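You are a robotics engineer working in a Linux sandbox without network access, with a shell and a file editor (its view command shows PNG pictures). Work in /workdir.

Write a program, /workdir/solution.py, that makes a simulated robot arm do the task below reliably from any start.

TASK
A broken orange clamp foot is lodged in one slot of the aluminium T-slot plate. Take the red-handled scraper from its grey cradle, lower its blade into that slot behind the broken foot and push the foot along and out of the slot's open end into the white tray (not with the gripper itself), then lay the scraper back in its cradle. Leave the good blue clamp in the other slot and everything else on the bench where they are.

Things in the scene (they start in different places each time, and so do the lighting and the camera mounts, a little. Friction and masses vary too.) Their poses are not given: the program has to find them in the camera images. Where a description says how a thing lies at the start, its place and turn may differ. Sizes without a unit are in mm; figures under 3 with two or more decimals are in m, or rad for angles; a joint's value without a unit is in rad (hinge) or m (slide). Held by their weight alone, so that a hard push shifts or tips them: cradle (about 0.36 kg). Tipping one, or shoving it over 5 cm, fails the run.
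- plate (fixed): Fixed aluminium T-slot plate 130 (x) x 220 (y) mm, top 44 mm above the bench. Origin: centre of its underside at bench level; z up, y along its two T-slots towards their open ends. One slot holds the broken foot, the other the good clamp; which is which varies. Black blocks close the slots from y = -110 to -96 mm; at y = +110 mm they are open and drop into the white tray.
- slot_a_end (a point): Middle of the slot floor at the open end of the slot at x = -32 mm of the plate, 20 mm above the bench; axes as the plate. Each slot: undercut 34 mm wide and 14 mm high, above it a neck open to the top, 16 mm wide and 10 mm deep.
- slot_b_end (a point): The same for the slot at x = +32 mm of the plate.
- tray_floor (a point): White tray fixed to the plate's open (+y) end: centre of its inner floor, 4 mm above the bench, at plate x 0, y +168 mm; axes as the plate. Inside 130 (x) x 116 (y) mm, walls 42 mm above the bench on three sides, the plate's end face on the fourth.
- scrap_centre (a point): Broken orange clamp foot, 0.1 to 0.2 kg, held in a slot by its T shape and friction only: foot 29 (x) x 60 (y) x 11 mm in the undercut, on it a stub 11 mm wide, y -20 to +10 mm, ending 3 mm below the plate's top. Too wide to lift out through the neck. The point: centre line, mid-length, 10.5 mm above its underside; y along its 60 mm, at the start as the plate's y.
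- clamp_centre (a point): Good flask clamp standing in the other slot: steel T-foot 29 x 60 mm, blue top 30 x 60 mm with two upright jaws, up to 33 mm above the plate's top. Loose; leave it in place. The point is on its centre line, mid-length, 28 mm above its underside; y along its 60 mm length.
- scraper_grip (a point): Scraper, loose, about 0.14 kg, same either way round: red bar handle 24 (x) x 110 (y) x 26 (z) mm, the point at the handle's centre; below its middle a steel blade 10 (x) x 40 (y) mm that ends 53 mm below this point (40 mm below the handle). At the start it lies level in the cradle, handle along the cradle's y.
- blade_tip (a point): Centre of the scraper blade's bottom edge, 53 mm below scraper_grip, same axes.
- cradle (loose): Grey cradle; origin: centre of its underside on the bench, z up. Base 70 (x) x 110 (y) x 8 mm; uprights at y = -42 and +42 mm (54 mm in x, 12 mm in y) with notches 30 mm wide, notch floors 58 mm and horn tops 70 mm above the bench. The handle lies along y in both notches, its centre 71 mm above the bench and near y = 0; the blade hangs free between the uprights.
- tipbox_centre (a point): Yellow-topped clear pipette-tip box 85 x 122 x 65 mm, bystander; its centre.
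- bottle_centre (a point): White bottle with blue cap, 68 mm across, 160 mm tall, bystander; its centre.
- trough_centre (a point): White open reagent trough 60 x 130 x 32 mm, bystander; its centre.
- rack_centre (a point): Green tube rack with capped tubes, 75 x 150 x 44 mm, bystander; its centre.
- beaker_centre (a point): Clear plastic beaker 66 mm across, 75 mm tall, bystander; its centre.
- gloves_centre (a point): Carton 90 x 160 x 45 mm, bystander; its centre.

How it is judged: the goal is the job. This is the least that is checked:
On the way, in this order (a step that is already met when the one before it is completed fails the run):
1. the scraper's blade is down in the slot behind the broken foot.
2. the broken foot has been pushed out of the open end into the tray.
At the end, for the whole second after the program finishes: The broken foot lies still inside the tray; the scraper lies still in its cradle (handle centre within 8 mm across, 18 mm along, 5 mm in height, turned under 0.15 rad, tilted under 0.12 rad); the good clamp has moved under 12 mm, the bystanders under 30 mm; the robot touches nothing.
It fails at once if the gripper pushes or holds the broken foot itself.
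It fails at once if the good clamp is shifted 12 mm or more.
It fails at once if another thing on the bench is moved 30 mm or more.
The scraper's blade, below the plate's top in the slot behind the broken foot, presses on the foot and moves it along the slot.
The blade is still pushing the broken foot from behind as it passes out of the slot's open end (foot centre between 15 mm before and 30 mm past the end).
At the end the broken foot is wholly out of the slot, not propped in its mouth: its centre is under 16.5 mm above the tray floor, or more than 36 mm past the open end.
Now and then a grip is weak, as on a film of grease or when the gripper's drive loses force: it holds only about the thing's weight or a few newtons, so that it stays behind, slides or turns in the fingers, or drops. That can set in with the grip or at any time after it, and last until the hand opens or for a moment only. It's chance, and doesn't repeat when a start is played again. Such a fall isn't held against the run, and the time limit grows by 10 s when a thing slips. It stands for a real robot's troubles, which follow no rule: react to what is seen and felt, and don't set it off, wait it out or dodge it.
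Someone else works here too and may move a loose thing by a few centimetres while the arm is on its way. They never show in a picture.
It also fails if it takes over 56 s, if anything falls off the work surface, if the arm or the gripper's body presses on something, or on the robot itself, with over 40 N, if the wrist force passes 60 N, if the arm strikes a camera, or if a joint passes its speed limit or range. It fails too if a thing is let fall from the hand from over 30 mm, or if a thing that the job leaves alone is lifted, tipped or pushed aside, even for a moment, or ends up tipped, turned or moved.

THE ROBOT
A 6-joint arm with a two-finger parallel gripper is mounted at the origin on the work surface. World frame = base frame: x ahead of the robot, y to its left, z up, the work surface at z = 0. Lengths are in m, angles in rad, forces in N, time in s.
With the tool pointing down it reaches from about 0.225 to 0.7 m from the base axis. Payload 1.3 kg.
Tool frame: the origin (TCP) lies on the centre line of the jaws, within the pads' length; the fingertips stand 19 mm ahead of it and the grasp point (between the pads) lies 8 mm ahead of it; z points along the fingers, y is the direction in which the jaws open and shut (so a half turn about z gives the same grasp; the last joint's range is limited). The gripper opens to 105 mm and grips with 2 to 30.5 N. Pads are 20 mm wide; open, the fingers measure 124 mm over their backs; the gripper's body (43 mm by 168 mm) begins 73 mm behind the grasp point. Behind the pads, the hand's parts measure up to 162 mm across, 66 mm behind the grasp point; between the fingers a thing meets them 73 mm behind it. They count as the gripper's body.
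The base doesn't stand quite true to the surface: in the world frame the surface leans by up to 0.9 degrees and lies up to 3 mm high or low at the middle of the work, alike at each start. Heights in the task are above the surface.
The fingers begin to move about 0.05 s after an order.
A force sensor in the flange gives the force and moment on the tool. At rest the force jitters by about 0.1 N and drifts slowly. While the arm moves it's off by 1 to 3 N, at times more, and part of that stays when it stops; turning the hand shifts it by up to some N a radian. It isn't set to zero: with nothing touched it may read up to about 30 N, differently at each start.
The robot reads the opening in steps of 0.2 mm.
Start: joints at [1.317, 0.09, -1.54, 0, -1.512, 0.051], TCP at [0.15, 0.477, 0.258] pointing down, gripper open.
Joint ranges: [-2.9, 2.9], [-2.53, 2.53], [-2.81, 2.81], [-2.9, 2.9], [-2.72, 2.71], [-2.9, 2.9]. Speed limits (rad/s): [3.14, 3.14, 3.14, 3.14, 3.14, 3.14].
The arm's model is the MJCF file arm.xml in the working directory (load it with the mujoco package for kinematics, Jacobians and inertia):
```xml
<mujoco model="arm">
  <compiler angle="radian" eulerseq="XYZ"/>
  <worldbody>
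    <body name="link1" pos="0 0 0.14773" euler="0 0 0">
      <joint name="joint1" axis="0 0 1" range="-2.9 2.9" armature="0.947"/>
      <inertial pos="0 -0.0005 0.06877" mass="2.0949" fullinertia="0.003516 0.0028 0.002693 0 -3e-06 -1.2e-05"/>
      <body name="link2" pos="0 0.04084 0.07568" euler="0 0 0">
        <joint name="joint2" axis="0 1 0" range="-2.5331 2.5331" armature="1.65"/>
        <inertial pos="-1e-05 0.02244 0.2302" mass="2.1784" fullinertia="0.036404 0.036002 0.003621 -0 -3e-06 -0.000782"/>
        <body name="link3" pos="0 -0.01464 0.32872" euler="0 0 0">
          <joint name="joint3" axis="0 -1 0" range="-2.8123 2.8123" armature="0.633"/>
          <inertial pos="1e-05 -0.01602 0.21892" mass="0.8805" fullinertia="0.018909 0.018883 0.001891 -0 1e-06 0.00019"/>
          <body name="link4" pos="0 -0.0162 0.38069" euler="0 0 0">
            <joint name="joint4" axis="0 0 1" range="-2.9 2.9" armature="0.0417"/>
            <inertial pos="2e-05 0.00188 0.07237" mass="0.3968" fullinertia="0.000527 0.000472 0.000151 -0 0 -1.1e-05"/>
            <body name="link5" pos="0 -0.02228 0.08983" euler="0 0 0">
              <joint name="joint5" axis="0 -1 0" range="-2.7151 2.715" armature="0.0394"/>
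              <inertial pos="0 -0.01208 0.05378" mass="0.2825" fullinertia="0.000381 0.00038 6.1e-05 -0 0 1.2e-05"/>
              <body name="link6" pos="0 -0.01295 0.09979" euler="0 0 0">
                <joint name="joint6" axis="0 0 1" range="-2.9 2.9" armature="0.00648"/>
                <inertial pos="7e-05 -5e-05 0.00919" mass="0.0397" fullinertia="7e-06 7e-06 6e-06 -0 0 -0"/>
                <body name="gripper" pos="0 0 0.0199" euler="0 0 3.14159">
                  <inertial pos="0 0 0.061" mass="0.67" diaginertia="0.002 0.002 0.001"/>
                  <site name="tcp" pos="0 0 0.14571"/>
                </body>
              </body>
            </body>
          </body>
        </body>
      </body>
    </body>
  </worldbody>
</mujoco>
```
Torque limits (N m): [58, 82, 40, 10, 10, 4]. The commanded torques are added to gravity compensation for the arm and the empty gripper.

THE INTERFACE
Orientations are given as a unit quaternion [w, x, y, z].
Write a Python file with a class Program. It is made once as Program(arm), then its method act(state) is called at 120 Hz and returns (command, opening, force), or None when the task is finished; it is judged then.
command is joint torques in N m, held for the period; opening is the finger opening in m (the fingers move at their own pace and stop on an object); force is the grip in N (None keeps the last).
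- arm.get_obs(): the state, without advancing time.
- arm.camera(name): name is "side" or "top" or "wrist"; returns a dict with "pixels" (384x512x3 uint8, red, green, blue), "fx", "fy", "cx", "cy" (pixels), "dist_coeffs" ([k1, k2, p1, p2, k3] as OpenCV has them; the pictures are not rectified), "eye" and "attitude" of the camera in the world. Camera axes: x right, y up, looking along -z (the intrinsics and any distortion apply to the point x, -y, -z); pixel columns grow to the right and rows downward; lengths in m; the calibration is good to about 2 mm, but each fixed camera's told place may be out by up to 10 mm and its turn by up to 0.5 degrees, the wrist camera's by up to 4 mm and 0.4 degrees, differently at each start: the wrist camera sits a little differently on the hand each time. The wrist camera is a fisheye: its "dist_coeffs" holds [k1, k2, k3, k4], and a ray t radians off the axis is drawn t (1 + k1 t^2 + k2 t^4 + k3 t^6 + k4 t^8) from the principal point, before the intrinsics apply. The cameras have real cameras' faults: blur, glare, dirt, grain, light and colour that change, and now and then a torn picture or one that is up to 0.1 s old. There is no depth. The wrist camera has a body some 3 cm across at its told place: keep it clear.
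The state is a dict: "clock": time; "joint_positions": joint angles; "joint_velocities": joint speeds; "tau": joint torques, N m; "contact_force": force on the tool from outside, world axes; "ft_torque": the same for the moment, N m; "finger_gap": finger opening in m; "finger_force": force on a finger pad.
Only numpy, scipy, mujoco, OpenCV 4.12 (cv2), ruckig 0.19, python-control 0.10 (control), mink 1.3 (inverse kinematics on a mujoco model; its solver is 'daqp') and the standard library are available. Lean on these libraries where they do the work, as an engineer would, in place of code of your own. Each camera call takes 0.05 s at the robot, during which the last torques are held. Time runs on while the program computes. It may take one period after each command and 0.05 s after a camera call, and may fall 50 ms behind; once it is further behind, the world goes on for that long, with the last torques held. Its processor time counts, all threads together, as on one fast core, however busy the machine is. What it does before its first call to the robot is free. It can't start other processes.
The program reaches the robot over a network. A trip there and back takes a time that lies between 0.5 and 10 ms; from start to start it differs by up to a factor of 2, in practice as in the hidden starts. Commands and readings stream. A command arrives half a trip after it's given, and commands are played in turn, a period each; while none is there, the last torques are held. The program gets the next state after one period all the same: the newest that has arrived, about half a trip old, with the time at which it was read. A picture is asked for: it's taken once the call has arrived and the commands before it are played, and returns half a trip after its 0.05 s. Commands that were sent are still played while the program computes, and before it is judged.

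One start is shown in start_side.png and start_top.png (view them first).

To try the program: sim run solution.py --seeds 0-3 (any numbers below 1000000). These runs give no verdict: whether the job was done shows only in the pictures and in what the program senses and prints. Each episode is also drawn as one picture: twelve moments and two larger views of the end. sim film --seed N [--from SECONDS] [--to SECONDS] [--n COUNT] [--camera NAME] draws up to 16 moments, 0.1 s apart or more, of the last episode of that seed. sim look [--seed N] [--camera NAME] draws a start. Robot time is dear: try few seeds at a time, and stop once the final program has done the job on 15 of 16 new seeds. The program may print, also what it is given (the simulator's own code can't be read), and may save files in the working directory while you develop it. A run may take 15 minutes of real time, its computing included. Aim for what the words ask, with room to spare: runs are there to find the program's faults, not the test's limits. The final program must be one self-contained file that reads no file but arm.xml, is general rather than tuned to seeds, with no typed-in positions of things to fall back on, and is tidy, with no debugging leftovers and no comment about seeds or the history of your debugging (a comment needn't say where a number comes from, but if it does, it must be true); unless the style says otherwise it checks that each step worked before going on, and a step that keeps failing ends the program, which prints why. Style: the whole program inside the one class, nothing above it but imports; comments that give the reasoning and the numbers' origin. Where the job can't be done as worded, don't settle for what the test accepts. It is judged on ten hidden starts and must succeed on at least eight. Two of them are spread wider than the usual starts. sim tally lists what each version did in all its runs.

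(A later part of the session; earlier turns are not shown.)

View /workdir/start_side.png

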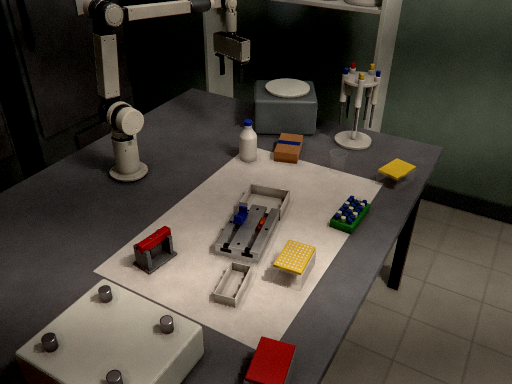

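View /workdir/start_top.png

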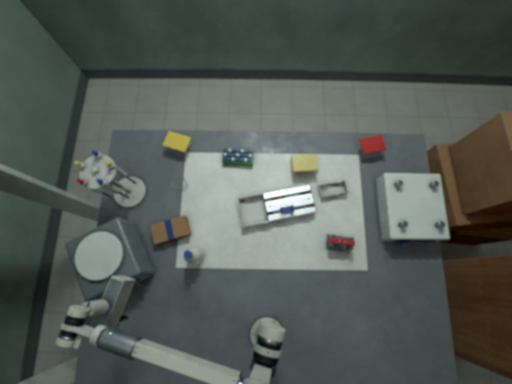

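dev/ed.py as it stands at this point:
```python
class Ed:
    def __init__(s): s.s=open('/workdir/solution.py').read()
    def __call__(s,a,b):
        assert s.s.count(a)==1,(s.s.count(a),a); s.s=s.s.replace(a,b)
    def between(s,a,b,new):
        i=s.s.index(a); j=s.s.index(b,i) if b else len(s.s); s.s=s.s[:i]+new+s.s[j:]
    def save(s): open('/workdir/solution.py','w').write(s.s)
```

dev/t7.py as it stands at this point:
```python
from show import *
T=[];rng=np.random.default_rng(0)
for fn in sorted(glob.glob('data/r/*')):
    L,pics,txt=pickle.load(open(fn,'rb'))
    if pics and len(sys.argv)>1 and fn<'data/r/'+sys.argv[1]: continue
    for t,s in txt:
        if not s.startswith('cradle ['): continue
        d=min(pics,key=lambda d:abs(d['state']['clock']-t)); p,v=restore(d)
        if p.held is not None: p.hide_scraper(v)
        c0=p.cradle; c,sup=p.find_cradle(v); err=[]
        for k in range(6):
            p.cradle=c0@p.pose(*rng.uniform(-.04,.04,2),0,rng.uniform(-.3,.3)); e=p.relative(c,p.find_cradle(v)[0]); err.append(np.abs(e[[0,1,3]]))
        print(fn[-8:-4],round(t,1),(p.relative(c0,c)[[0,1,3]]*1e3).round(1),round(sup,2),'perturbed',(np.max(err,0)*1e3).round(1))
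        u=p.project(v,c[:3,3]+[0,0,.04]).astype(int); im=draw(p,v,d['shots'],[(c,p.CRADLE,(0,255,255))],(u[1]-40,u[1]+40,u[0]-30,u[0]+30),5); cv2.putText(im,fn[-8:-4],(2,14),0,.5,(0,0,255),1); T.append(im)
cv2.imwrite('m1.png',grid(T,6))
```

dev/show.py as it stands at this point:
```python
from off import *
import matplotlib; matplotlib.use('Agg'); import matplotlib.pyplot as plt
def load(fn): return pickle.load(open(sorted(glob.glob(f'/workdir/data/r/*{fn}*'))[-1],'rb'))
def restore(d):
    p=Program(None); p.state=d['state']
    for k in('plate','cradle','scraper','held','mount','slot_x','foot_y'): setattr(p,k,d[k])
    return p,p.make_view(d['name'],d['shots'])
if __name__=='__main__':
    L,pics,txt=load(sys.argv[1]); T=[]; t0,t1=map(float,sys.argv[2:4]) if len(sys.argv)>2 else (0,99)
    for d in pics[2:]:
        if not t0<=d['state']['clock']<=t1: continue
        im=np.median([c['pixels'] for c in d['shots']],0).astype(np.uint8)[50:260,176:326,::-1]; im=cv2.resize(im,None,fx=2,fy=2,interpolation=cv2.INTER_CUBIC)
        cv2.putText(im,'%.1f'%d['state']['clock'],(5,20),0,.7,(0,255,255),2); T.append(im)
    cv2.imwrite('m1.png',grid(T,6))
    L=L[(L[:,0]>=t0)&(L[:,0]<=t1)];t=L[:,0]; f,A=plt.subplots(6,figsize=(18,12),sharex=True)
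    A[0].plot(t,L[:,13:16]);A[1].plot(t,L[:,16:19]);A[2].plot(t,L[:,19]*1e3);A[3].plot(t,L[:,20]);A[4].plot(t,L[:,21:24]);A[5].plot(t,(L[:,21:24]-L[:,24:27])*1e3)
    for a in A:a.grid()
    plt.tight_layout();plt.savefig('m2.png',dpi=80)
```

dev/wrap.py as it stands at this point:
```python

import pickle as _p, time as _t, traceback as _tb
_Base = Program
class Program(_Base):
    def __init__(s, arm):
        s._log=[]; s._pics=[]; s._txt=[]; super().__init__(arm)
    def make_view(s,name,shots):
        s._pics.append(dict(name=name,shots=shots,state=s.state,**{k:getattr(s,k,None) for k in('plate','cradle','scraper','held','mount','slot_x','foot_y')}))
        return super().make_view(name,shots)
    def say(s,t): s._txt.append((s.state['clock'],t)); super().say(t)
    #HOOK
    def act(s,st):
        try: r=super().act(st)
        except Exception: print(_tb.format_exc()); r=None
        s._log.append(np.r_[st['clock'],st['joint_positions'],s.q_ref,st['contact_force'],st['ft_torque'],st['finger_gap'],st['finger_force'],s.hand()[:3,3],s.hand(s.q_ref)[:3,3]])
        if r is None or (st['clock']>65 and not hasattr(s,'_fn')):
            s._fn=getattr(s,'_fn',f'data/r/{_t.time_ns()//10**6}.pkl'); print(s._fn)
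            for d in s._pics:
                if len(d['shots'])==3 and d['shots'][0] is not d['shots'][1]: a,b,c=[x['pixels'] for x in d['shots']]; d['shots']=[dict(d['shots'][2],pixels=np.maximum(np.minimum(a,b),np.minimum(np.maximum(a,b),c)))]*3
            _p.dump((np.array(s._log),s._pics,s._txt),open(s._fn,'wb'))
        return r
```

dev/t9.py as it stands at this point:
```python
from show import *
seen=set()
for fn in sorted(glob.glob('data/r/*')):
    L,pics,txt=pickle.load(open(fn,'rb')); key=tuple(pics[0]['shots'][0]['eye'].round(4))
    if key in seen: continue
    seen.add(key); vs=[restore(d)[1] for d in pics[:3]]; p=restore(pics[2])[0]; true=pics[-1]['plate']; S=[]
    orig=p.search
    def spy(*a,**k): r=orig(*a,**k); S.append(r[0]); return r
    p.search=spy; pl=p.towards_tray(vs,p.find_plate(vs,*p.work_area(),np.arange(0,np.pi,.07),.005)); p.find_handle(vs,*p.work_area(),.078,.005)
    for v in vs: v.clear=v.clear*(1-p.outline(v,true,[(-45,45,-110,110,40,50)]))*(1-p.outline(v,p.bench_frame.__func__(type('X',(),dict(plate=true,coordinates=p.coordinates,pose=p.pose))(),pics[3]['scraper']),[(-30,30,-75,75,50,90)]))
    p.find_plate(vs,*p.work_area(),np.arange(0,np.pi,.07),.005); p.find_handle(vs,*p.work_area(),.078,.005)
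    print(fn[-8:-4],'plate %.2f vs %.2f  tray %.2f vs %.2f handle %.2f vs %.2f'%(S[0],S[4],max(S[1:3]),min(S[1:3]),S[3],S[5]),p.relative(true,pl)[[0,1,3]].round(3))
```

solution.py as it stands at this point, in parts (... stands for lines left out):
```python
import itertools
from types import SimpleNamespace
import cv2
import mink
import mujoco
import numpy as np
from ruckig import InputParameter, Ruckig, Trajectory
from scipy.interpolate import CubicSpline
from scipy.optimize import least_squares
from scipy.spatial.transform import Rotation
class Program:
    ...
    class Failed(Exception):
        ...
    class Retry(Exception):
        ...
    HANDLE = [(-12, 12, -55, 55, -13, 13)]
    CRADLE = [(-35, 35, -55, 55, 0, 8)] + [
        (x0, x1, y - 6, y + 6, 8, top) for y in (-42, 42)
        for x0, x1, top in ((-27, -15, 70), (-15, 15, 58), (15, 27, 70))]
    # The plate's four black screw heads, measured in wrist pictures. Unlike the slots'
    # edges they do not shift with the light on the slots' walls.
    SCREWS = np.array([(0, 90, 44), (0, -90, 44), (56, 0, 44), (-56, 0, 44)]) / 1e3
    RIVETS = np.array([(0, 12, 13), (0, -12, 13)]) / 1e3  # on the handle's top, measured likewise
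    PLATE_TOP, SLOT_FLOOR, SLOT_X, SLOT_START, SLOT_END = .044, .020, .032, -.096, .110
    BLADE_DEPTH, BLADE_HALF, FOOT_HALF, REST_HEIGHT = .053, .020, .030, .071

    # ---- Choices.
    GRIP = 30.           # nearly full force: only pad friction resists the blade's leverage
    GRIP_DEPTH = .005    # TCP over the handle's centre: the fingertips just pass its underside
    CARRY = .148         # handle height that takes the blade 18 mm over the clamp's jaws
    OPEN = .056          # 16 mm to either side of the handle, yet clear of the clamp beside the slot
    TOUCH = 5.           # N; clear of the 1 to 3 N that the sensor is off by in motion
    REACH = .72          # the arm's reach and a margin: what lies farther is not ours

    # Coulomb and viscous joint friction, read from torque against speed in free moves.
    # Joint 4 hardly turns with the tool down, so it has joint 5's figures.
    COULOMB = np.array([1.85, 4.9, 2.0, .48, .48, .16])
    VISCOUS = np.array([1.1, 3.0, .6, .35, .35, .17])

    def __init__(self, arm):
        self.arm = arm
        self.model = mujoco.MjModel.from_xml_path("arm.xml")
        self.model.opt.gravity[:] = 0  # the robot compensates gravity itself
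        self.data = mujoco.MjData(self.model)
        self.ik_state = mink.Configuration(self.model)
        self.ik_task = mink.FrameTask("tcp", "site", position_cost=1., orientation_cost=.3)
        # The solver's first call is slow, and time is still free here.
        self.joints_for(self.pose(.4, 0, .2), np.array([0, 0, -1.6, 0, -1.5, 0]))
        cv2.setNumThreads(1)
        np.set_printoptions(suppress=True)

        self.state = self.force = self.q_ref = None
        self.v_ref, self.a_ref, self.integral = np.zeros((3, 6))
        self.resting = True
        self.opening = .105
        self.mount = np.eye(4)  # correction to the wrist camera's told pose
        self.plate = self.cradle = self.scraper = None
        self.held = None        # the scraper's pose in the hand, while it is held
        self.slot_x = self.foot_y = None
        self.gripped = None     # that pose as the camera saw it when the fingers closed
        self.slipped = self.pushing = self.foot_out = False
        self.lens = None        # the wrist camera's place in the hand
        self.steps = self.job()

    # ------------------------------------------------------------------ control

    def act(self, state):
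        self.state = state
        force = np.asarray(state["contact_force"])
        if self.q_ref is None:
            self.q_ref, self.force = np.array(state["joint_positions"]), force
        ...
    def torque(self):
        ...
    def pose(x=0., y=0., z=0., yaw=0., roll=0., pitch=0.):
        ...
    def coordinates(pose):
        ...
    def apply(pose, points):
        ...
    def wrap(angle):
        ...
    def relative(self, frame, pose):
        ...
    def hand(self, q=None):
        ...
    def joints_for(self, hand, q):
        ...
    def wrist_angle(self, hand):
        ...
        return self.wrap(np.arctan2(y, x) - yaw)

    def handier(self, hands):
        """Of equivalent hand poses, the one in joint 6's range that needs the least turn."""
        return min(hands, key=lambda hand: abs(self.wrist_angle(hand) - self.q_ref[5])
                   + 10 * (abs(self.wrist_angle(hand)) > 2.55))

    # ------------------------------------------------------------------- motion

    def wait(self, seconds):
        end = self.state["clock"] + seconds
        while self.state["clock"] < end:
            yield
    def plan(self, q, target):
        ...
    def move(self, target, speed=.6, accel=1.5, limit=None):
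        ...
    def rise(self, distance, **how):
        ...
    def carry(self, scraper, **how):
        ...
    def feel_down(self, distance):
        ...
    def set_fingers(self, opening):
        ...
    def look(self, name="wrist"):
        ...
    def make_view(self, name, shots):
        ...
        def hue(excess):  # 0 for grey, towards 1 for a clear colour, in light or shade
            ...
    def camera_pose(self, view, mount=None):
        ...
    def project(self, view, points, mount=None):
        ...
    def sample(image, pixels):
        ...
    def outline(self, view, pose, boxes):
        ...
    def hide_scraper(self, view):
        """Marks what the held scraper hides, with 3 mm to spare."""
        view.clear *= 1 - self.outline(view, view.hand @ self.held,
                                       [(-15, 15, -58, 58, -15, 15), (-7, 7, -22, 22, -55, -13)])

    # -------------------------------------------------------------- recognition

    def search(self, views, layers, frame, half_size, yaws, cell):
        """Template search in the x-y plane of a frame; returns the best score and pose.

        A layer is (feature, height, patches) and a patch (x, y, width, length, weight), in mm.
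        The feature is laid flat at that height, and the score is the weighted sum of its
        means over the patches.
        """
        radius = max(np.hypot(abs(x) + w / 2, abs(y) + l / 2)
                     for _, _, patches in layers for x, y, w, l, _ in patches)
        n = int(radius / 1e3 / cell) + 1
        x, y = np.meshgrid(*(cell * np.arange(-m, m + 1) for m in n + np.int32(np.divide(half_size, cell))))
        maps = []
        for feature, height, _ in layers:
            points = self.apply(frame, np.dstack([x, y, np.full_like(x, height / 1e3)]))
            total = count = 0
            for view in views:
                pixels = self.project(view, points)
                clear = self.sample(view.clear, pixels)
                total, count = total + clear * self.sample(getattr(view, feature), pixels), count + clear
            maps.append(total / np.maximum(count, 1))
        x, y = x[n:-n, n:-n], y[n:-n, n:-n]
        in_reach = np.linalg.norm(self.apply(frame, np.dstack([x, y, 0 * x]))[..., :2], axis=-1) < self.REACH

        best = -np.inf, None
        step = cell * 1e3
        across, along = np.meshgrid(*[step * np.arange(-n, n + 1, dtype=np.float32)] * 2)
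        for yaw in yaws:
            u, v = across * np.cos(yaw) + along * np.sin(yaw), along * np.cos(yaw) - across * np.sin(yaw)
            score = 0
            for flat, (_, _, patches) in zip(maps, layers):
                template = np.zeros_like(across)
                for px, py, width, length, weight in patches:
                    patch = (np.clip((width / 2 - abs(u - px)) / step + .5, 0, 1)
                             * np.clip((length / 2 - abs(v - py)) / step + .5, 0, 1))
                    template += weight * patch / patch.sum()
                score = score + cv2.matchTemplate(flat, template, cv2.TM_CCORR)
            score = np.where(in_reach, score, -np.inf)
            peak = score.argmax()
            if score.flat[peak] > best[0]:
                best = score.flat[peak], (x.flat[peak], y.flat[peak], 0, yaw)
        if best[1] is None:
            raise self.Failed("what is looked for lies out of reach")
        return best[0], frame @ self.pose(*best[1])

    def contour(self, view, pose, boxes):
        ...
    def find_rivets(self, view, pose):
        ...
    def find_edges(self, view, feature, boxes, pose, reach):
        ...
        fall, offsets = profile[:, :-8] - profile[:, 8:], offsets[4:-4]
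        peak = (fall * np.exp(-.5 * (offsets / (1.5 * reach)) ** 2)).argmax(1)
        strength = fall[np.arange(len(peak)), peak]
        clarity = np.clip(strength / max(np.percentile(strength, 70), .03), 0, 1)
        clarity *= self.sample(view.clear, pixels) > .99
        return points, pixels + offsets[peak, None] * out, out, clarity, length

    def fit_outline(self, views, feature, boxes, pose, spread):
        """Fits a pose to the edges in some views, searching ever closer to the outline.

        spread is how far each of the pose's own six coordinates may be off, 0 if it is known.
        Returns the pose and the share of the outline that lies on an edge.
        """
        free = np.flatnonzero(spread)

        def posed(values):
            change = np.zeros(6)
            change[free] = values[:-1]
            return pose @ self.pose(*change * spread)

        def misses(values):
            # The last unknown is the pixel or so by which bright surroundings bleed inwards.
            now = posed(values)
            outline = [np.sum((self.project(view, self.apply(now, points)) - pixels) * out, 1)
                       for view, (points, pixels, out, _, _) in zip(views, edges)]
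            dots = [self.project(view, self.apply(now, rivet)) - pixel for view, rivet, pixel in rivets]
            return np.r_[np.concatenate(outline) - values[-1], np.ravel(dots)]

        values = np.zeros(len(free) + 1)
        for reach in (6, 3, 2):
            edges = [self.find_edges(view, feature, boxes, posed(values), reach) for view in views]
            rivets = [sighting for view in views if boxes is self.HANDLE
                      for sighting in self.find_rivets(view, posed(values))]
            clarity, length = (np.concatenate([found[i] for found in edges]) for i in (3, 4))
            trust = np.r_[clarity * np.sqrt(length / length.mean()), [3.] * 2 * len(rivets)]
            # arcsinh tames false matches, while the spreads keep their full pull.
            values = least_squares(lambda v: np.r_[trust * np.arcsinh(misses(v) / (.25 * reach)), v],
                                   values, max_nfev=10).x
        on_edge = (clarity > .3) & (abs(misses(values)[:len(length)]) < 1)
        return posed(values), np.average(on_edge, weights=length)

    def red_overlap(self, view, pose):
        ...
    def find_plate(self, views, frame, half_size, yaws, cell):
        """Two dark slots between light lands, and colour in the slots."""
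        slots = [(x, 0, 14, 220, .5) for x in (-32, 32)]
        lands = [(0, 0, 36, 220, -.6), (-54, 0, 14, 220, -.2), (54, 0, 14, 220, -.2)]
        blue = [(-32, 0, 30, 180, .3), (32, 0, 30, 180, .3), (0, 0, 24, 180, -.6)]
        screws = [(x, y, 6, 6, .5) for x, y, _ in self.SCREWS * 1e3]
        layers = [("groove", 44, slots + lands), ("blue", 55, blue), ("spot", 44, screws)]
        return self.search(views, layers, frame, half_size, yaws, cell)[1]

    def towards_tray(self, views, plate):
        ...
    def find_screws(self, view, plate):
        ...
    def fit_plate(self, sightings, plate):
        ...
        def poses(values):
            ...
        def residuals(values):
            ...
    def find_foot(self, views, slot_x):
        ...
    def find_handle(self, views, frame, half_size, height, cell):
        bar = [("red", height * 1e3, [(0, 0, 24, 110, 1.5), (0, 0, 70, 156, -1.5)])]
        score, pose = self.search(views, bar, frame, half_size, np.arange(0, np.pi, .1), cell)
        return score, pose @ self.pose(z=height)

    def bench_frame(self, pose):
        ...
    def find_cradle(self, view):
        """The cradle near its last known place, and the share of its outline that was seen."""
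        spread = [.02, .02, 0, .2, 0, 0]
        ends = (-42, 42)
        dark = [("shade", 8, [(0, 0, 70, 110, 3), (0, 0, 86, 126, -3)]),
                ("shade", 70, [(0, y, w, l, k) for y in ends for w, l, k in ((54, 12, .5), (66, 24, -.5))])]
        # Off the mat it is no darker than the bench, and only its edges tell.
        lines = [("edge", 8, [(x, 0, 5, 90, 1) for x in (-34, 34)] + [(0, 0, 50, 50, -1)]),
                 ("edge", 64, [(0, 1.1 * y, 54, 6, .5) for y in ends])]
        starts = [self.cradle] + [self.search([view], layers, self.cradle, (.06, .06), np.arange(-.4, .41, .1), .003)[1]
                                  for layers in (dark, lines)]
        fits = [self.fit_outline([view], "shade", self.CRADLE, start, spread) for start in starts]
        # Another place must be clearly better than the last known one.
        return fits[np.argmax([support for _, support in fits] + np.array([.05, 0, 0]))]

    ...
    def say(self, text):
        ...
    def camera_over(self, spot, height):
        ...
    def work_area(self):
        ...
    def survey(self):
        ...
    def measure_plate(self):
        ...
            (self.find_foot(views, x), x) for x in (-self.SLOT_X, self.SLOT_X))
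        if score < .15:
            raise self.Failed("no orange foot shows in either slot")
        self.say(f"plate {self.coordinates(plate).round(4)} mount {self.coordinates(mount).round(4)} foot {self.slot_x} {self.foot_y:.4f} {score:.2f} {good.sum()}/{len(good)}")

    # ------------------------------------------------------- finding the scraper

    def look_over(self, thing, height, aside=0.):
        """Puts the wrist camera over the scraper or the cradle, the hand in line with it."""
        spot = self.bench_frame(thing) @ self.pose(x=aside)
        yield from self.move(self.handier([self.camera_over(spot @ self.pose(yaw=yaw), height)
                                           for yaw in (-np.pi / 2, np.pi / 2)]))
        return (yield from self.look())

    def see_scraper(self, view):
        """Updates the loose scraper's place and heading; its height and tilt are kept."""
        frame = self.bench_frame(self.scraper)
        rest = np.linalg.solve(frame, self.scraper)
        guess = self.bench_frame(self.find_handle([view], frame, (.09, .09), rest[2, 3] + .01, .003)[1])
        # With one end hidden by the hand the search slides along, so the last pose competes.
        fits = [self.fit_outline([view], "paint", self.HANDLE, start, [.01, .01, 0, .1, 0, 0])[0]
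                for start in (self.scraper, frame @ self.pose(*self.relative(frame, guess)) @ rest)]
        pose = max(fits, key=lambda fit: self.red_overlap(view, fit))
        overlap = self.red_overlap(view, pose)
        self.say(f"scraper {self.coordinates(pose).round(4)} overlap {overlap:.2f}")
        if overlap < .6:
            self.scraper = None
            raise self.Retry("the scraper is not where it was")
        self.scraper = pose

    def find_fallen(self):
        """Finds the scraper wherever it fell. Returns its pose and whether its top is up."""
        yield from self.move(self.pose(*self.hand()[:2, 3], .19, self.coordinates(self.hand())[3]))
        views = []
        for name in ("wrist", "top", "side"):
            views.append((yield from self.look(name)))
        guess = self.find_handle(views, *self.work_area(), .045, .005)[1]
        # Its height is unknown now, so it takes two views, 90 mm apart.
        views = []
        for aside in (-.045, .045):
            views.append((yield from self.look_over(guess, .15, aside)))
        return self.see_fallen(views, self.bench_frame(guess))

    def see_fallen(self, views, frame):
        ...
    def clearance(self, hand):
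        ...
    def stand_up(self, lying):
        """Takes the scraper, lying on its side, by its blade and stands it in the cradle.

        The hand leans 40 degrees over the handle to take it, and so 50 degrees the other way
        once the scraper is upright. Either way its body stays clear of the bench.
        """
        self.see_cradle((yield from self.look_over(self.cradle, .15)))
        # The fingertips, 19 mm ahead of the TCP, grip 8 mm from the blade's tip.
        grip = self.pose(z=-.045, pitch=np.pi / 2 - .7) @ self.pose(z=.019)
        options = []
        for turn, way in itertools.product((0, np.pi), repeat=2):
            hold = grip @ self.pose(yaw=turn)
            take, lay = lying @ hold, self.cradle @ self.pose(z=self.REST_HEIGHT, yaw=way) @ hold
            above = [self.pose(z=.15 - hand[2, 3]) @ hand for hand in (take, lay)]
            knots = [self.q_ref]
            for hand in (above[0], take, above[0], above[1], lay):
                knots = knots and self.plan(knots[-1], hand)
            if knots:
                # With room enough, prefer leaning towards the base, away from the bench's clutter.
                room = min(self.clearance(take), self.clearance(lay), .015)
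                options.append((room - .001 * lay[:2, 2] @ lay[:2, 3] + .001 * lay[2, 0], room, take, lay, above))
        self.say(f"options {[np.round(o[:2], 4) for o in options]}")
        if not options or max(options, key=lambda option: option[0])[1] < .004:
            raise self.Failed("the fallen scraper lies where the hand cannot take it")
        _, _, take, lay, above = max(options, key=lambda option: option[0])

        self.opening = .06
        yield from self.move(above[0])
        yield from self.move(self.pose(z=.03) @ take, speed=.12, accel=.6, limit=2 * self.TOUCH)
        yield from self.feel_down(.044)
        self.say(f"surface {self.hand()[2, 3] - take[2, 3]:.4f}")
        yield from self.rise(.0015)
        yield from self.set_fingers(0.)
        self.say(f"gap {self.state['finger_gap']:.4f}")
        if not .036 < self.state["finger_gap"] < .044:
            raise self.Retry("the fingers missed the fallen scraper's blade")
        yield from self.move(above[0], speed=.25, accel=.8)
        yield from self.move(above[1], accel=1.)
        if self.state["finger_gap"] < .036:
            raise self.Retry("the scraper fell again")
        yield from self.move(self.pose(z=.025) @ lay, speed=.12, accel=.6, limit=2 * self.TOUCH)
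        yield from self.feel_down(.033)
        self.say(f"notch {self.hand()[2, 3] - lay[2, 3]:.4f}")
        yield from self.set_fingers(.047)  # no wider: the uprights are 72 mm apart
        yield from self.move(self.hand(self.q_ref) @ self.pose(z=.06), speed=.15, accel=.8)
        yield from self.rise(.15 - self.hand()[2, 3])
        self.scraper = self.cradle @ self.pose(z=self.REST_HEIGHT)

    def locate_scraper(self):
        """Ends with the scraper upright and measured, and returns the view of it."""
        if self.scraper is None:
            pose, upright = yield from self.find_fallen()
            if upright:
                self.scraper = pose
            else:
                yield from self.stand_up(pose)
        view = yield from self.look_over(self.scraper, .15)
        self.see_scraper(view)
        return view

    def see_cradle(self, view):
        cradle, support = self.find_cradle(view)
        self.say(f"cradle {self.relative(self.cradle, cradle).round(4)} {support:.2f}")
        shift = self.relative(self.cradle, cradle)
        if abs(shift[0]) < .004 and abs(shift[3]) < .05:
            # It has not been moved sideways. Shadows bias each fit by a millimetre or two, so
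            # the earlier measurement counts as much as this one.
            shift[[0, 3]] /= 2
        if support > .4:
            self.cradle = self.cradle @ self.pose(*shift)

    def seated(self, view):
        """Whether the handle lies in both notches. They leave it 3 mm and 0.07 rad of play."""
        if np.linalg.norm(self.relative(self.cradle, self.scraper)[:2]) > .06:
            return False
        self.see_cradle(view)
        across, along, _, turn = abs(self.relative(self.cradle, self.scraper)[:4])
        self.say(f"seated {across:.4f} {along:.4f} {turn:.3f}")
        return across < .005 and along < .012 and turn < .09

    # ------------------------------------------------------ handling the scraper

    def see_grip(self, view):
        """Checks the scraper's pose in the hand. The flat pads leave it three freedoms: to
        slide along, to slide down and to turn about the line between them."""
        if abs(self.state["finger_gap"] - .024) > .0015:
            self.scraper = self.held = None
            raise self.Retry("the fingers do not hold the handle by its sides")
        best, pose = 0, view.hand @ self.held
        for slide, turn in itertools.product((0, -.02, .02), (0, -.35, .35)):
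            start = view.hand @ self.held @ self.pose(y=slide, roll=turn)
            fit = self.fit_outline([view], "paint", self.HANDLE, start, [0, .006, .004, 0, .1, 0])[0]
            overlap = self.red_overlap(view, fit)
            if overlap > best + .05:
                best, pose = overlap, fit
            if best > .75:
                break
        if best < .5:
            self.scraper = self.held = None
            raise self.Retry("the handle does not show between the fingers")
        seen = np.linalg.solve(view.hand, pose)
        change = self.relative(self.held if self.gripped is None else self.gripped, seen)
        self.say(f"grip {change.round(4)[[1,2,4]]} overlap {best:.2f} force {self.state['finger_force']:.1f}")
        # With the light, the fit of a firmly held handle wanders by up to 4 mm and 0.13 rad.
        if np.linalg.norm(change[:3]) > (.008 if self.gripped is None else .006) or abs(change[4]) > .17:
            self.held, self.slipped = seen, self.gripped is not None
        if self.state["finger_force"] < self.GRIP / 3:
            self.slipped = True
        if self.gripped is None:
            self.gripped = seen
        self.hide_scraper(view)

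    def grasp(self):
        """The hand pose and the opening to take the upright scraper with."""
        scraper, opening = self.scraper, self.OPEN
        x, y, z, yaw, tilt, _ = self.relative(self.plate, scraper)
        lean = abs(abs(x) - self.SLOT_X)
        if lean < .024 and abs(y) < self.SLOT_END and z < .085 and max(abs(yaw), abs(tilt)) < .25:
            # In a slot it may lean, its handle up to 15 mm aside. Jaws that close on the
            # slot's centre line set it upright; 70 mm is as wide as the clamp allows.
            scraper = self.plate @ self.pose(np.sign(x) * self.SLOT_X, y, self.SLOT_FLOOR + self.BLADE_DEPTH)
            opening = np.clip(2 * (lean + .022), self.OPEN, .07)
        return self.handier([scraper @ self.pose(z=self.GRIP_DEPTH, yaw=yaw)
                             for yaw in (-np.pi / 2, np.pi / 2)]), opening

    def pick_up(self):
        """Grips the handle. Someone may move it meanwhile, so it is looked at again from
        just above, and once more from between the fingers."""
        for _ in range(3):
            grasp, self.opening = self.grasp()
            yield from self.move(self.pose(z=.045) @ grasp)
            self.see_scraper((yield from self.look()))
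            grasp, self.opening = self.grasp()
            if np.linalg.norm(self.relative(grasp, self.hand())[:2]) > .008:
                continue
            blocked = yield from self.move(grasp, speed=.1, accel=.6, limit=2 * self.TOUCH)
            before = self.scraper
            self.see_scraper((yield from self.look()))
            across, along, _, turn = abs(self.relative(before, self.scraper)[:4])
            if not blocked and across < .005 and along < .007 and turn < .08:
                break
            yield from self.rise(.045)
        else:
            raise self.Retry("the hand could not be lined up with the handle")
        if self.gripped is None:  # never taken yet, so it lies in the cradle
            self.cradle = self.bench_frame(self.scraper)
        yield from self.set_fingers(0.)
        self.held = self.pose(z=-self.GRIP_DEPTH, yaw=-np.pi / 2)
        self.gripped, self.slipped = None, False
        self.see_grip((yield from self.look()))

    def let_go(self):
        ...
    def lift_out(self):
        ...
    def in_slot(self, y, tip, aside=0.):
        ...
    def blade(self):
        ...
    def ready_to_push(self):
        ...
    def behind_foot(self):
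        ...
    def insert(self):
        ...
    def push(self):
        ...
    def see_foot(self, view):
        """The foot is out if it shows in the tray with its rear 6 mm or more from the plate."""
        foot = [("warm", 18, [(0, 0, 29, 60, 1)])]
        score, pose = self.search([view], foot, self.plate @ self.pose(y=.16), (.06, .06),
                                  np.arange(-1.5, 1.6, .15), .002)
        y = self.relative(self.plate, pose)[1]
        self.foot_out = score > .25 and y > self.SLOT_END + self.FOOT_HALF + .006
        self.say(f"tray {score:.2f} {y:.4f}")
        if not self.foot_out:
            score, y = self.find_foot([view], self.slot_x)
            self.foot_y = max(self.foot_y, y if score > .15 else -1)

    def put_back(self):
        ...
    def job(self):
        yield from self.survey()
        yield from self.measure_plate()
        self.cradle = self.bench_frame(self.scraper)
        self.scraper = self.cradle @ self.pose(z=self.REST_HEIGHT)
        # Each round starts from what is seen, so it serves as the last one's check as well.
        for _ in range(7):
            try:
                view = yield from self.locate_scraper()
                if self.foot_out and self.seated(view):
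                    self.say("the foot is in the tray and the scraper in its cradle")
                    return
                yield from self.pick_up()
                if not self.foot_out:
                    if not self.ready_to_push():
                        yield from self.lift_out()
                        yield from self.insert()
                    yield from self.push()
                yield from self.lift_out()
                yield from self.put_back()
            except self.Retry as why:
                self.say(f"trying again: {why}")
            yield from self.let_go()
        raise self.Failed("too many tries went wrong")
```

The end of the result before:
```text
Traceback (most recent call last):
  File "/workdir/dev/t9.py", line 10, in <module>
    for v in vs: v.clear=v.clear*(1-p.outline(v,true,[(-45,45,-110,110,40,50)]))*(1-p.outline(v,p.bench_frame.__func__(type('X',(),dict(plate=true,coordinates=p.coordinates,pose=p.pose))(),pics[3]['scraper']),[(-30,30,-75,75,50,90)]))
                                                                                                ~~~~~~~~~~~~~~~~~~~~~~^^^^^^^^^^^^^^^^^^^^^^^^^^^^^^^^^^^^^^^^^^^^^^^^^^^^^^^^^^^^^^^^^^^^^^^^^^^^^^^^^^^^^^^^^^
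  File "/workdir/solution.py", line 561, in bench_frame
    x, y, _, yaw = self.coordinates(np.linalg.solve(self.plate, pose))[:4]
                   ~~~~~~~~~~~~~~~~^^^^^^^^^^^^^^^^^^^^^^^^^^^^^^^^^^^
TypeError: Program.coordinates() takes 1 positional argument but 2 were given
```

```bash
cd /workdir; python - <<'E'
import sys,re; sys.path.insert(0,'dev')
from ed import Ed
R=Ed()
# --- search: reach mask only on request
R("def search(self, views, layers, frame, half_size, yaws, cell):","def search(self, views, layers, frame, half_size, yaws, cell, reach=np.inf):")
R("        means over the patches.\n","        means over the patches. Places farther than reach from the base are left out.\n")
R("""        in_reach = np.linalg.norm(self.apply(frame, np.dstack([x, y, 0 * x]))[..., :2], axis=-1) < self.REACH
""","""        in_reach = np.linalg.norm(self.apply(frame, np.dstack([x, y, 0 * x])), axis=-1) < reach
""")
R("""        if best[1] is None:
            raise self.Failed("what is looked for lies out of reach")
""","")
R("best = -np.inf, None\n","best = -np.inf, (0, 0, 0, 0)\n")
R("half_size, yaws, cell)[1]\n\n    def towards","half_size, yaws, cell, self.REACH)[1]\n\n    def towards")
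R("np.arange(0, np.pi, .1), cell)","np.arange(0, np.pi, .1), cell, self.REACH)")
R("    REACH = .72          # the arm's reach and a margin: what lies farther is not ours","    REACH = .73          # the arm's reach and a margin: red or blue things beyond it are not ours")
# --- fit with a fixed resting pose
R("def fit_outline(self, views, feature, boxes, pose, spread):","def fit_outline(self, views, feature, boxes, pose, spread, rest=np.eye(4)):")
R("""        spread is how far each of the pose's own six coordinates may be off, 0 if it is known.
        Returns the pose and""","""        spread is how far each of the pose's own six coordinates may be off, 0 if it is known.
        The boxes sit at rest within that pose. Returns their pose and""")
R(" the share of the outline that lies on an edge.\n"," the share of their\n        outline that lies on an edge.\n")
R("return pose @ self.pose(*change * spread)","return pose @ self.pose(*change * spread) @ rest")
R.between("        guess = self.bench_frame(self.find_handle([view], frame","    def find_fallen",'''        guess = self.bench_frame(self.find_handle([view], frame, (.09, .09), rest[2, 3] + .01, .003)[1])
        # With one end hidden by the hand the search slides along, so the last pose competes.
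        fits = [self.fit_outline([view], "paint", self.HANDLE, start, [.01, .01, 0, .1, 0, 0], rest)[0]
                for start in (frame, frame @ self.pose(*self.relative(frame, guess)))]
        overlaps = [self.red_overlap(view, fit) for fit in fits]
        if max(overlaps) < .6:  # a true fit reaches 0.7 to 0.95
            self.scraper = None
            raise self.Retry("the scraper is not where it was")
        self.scraper = fits[np.argmax(overlaps)]

''')
# --- cradle
R.between("        starts = [self.cradle] +","    # ------------------------------------------------------------------"[:20]+"-",'''        starts = [self.search([view], layers, self.cradle, (.06, .06), np.arange(-.4, .41, .1), .003)[1]
                  for layers in (dark, lines)]
        fits = [self.fit_outline([view], "shade", self.CRADLE, start, spread)
                for start in (self.cradle, *starts)]
        # Another place must be clearly better than the last known one.
        cradle, support = fits[np.argmax([support for _, support in fits] + np.array([.05, 0, 0]))]
        # A shadow can pass for an upright's outer edge, so try its 12 mm thickness either way.
        fits = [self.fit_outline([view], "shade", self.CRADLE, cradle @ self.pose(y=y), spread)
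                for y in (-.012, .012)]
        return max([(cradle, support), *fits], key=lambda fit: fit[1])

''')
R.between("    def see_cradle(","    # ------------------------------------------------------ handling",'''    def see_cradle(self, view):
        """Updates the cradle's pose, if enough of its outline shows."""
        cradle, support = self.find_cradle(view)
        shift = self.relative(self.cradle, cradle)
        if abs(shift[0]) < .004 and abs(shift[1]) < .016 and abs(shift[3]) < .05:
            shift /= 2  # not moved, and shadows bias every fit: the earlier one counts as much
        if support > .4:
            self.cradle = self.cradle @ self.pose(*shift)

    def seated(self):
        """Whether the handle lies in both notches, which leave it 3 mm and 0.07 rad of play."""
        across, along, height, turn = abs(self.relative(self.cradle, self.scraper)[:4])
        return across < .005 and along < .015 and turn < .09 and abs(height - self.REST_HEIGHT) < .005

''')
R.between("    def locate_scraper(","    def see_cradle",'''    def locate_scraper(self):
        """Ends with the scraper top up and measured, and the cradle too if it is there."""
        if self.scraper is None:
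            pose, top_up = yield from self.find_fallen()
            if top_up:
                self.scraper = pose
            else:
                yield from self.stand_up(pose)
        view = yield from self.look_over(self.scraper)
        self.see_scraper(view)
        self.follow_cradle()
        if np.linalg.norm(self.relative(self.cradle, self.scraper)[:2]) < .06:
            self.see_cradle(view)

    def follow_cradle(self):
        """Until the scraper is first taken, the cradle is wherever the scraper is."""
        if self.gripped is None and (self.cradle is None or not self.seated()):
            self.cradle = self.bench_frame(self.scraper)

''')
R("def look_over(self, thing, height, aside=0.):","def look_over(self, thing, aside=0.):")
R("self.camera_over(spot @ self.pose(yaw=yaw), height)","self.camera_over(spot @ self.pose(yaw=yaw), .15)")
R("self.look_over(guess, .15, aside)","self.look_over(guess, aside)")
R("self.look_over(self.cradle, .15)","self.look_over(self.cradle)")
R("""        if self.gripped is None:  # never taken yet, so it lies in the cradle
            self.cradle = self.bench_frame(self.scraper)
""","""        self.follow_cradle()
""")
R("""        self.cradle = self.bench_frame(self.scraper)
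        self.scraper = self.cradle @ self.pose(z=self.REST_HEIGHT)
        # Each""","""        self.scraper = self.bench_frame(self.scraper) @ self.pose(z=self.REST_HEIGHT)
        # Each""")
R("""                view = yield from self.locate_scraper()
                if self.foot_out and self.seated(view):""","""                yield from self.locate_scraper()
                if self.foot_out and self.seated():""")
# --- grip check
R.between("    def see_grip(","    def grasp(",'''    def find_in_hand(self, view):
        """The scraper's pose in the hand and how well it fits. The flat pads leave it three
        freedoms: to slide along, to slide down and to turn about the line between them."""
        best, pose = -1, None
        for slide, turn in itertools.product((0, -.02, .02), (0, -.35, .35)):
            start = view.hand @ self.held @ self.pose(y=slide, roll=turn)
            fit = self.fit_outline([view], "paint", self.HANDLE, start, [0, .006, .004, 0, .1, 0])[0]
            overlap = self.red_overlap(view, fit)
            if overlap > best + .1:
                best, pose = overlap, fit
                if best > .8 or best > .55 and len(self.find_rivets(view, fit)) == 2:
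                    break
        return np.linalg.solve(view.hand, pose), best

    def see_grip(self, view):
        """Notes whether the scraper has slipped since the fingers closed, and where it now sits."""
        if abs(self.state["finger_gap"] - self.HANDLE_WIDTH) > .0015:
            self.scraper = self.held = None
            raise self.Retry("the fingers do not hold the handle by its sides")
        seen, overlap = self.find_in_hand(view)
        first = self.gripped is None
        if first:
            self.gripped = SimpleNamespace(pose=seen, overlap=overlap)
        # With the light, the fit of a firmly held handle wanders by up to 5 mm and 0.13 rad.
        # So the pose it was taken in is kept unless the fit departs from it by more.
        change = self.relative(self.held if first else self.gripped.pose, seen)
        moved = np.linalg.norm(change[:3]) > (.009 if first else .006) or abs(change[4]) > .17
        if overlap > .5 and (moved or self.slipped):
            self.held = seen
        if (moved and not first or overlap < .6 * self.gripped.overlap
                or self.state["finger_force"] < self.GRIP / 3):
            self.slipped = True
        self.hide_scraper(view)

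''')
R("BLADE_DEPTH, BLADE_HALF, FOOT_HALF, REST_HEIGHT = .053, .020, .030, .071","HANDLE_WIDTH, BLADE_DEPTH, BLADE_HALF, FOOT_HALF, REST_HEIGHT = .024, .053, .020, .030, .071")
R("""        return self.handier([scraper @ self.pose(z=self.GRIP_DEPTH, yaw=yaw)
                             for yaw in (-np.pi / 2, np.pi / 2)]), opening
""","""        hands = [scraper @ self.pose(z=self.GRIP_DEPTH, yaw=yaw) for yaw in (-np.pi / 2, np.pi / 2)]
        if abs(tilt) > .25:  # nose down, one of the two ways puts the camera low
            hands = [max(hands, key=lambda hand: (abs(self.wrist_angle(hand)) < 2.55, hand[2, 0]))]
        return self.handier(hands), opening
""")
R("np.linalg.norm(self.relative(grasp, self.hand())[:2]) > .008","np.linalg.norm((grasp - self.hand())[:2, 3]) > .008")
R("foot = [(\"warm\", 18, [(0, 0, 29, 60, 1)])]","foot = [(\"warm\", 18, [(0, 0, 29, 60, 1.5), (0, 0, 59, 90, -1.5)])]")
R("""        self.opening = .105
""","""        self.opening = 0.       # shut, the fingers hide least of the plate and overhang nothing
""")
# --- drop the diagnostics
R.s=re.sub(r'\n *self\.say\(f"(plate|fallen|options|surface|gap|notch|foot|insert|push|tray|laid) [^\n]*','',R.s)
R.save()
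w=open('dev/wrap.py').read()
w=w.replace("    #HOOK\n",'''    def find_in_hand(s,v):
        r=super().find_in_hand(v); c=s.relative(s.held if s.gripped is None else s.gripped.pose,r[0])
        s._g=getattr(s,'_g',[])+['%.0f:%.0f,%.0f,%.0f/%.0f'%(s.state['clock'],*c[[1,2,4]]*1e3,r[1]*100)]; return r
    def find_cradle(s,v):
        r=super().find_cradle(v); s.say(f'cradle {(s.relative(s.cradle,r[0])[[0,1,3]]*1e3).round(1)} {r[1]:.2f}'); return r
    def see_fallen(s,v,f):
        r=super().see_fallen(v,f); s.say(f'fallen {s.relative(s.plate,r[0]).round(3)} {r[1]}'); return r
    def fit_plate(s,a,b):
        r=super().fit_plate(a,b); s.say(f'plate {s.coordinates(r[0]).round(3)} {r[2].sum()}/{len(r[2])}'); return r
    def feel_down(s,d):
        r=yield from super().feel_down(d); s.say(f'touch {r} {(s.blade()*1e3).round(1) if s.held is not None else s.hand()[2,3]}'); return r
    def seated(s):
        if s.foot_out: s.say(f'seated {(s.relative(s.cradle,s.scraper)[:4]*1e3).round(1)}')
        return super().seated()
    #HOOK
''').replace("print(s._fn)","print(s._fn,*getattr(s,'_g',[]))")
open('dev/wrap.py','w').write(w)
E
sed -i "s/p.bench_frame.__func__(type('X',(),dict(plate=true,coordinates=p.coordinates,pose=p.pose))(),pics\[3\]\['scraper'\])/pics[3]['scraper']@p.pose(z=-.078)/" dev/t9.py; python dev/t9.py; python dev/t7.py 1799216570000
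cat > dev/t10.py <<'E'
from show import *
from types import SimpleNamespace
for fn in sorted(glob.glob('data/r/*')):
    L,pics,txt=pickle.load(open(fn,'rb')); g=None; out=[];n=0
    for d in pics:
        if d['held'] is None: g=None; continue
        p,v=restore(d); p.held=p.pose(z=-.005,yaw=-np.pi/2); p.gripped=g
        try: p.see_grip(v)
        except p.Retry: continue
        g=p.gripped; n+=1
        if p.slipped and d['state']['finger_force']>10 or abs(p.held[2,3]+.005)>1e-9: out.append((round(d['state']['clock'],1),p.slipped,p.coordinates(p.held)[[0,2,4]].round(3)))
    print(fn[-8:-4],n,out)
E
python dev/t10.py
```

```text
8733 plate 0.34 vs 0.10  tray 2.03 vs 1.25 handle 0.67 vs 0.05 [0.008 0.004 0.   ]
2507 plate 0.46 vs 0.13  tray 2.13 vs 1.11 handle 0.48 vs 0.05 [-0.003  0.005 -0.016]
3342 plate 0.37 vs 0.14  tray 1.92 vs 1.17 handle 0.61 vs 0.21 [-0.001  0.003  0.028]
3972 plate 0.44 vs 0.14  tray 2.08 vs 1.40 handle 0.67 vs 0.22 [-0.003 -0.002  0.004]
4909 plate 0.38 vs 0.13  tray 1.69 vs 0.58 handle 0.75 vs 0.10 [-0.005  0.     0.048]
7978 plate 0.42 vs 0.12  tray 2.09 vs 0.52 handle 0.73 vs 0.08 [-0.001  0.001  0.002]
9067 plate 0.54 vs 0.11  tray 2.09 vs 0.65 handle 0.74 vs 0.05 [-0.002 -0.011 -0.003]
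5894 plate 0.38 vs 0.15  tray 2.09 vs 0.68 handle 0.68 vs 0.11 [ 0.001  0.002 -0.   ]
5925 plate 0.30 vs 0.11  tray 1.91 vs 0.93 handle 0.75 vs 0.04 [-0.003  0.001  0.001]
2174 plate 0.39 vs 0.11  tray 1.67 vs 0.39 handle 0.64 vs 0.10 [-0.002 -0.023  0.03 ]
6831 plate 0.39 vs 0.14  tray 1.56 vs 0.43 handle 0.68 vs 0.05 [-0.     0.001 -0.04 ]
4650 plate 0.37 vs 0.12  tray 2.08 vs 0.38 handle 0.69 vs 0.04 [-0.001  0.006  0.027]
6226 plate 0.31 vs 0.13  tray 2.10 vs 1.72 handle 0.69 vs 0.07 [0.001 0.001 0.007]
6870 plate 0.30 vs 0.10  tray 1.60 vs 1.26 handle 0.58 vs 0.04 [ 0.006 -0.016  0.015]
9166 plate 0.41 vs 0.10  tray 1.61 vs 0.23 handle 0.80 vs 0.21 [-0.005 -0.001  0.01 ]
4993 plate 0.44 vs 0.12  tray 1.78 vs 0.66 handle 0.71 vs 0.12 [-0.001  0.002 -0.014]
6674 plate 0.30 vs 0.13  tray 2.12 vs 0.38 handle 0.73 vs 0.05 [ 0.002 -0.013  0.002]
0970 plate 0.40 vs 0.14  tray 1.90 vs 0.85 handle 0.60 vs 0.09 [ 0.005 -0.006  0.024]
4698 plate 0.50 vs 0.24  tray 2.17 vs 1.61 handle 0.83 vs 0.05 [-0.008  0.007 -0.009]
6226 23.7 [ 0.1 -5.9 12.9] 0.73 perturbed [0.1 0.2 1.9]
6226 28.7 [ 0.1 -0.5  3.4] 0.78 perturbed [0.  0.7 7.9]
6870 23.5 [ 0.8 -1.8 10.5] 0.77 perturbed [0.3 0.1 7. ]
6870 28.6 [0.4 0.4 4.7] 0.77 perturbed [0.  0.2 0.9]
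9166 32.1 [-1.5  4.8  8.6] 0.78 perturbed [0.1 0.1 3.9]
9166 37.1 [ 0.  -1.4 -3.6] 0.8 perturbed [0.  0.1 2.2]
4993 31.5 [-2.1 -5.2 -1.3] 0.84 perturbed [0.1 0.2 3.2]
4993 36.6 [-0.8  0.4  4.2] 0.79 perturbed [0.1 0.1 1.5]
6674 34.3 [-0.1  7.1  8.2] 0.88 perturbed [0.1 0.1 1.3]
6674 39.4 [-0.1 -0.4 -6.4] 0.82 perturbed [0.  0.1 0.7]
0970 36.6 [-0.6 -8.4 -3.2] 0.69 perturbed [ 0.3 11.7  6. ]
0970 41.7 [ 0.  12.3 -0.8] 0.88 perturbed [0.1 0.2 1.2]
7438 17.9 [ 1.7  8.  -5.4] 0.93 perturbed [0.  0.1 0.7]
7438 48.5 [ 0.4 -0.3  2.1] 0.88 perturbed [0.  0.  1.1]
7438 53.5 [-0.3  0.4 -4.6] 0.77 perturbed [0.1 0.1 2.8]
8733 0 []
2507 13 []
3342 10 []
3607 7 []
3972 7 []
4909 7 []
7978 5 []
9067 9 []
5894 12 []
5925 8 []
7523 2 []
3856 9 []
2174 2 []
6831 4 []
4650 9 []
6065 9 []
6226 9 []
6870 9 []
9166 11 [(11.0, True, array([-0.   , -0.013,  0.048]))]
4993 12 []
6674 11 []
0970 13 [(17.7, True, array([-0.021, -0.006, -0.073])), (18.3, True, array([-0.016, -0.006, -0.028]))]
7438 11 []
4698 8 []
0967 8 []
```

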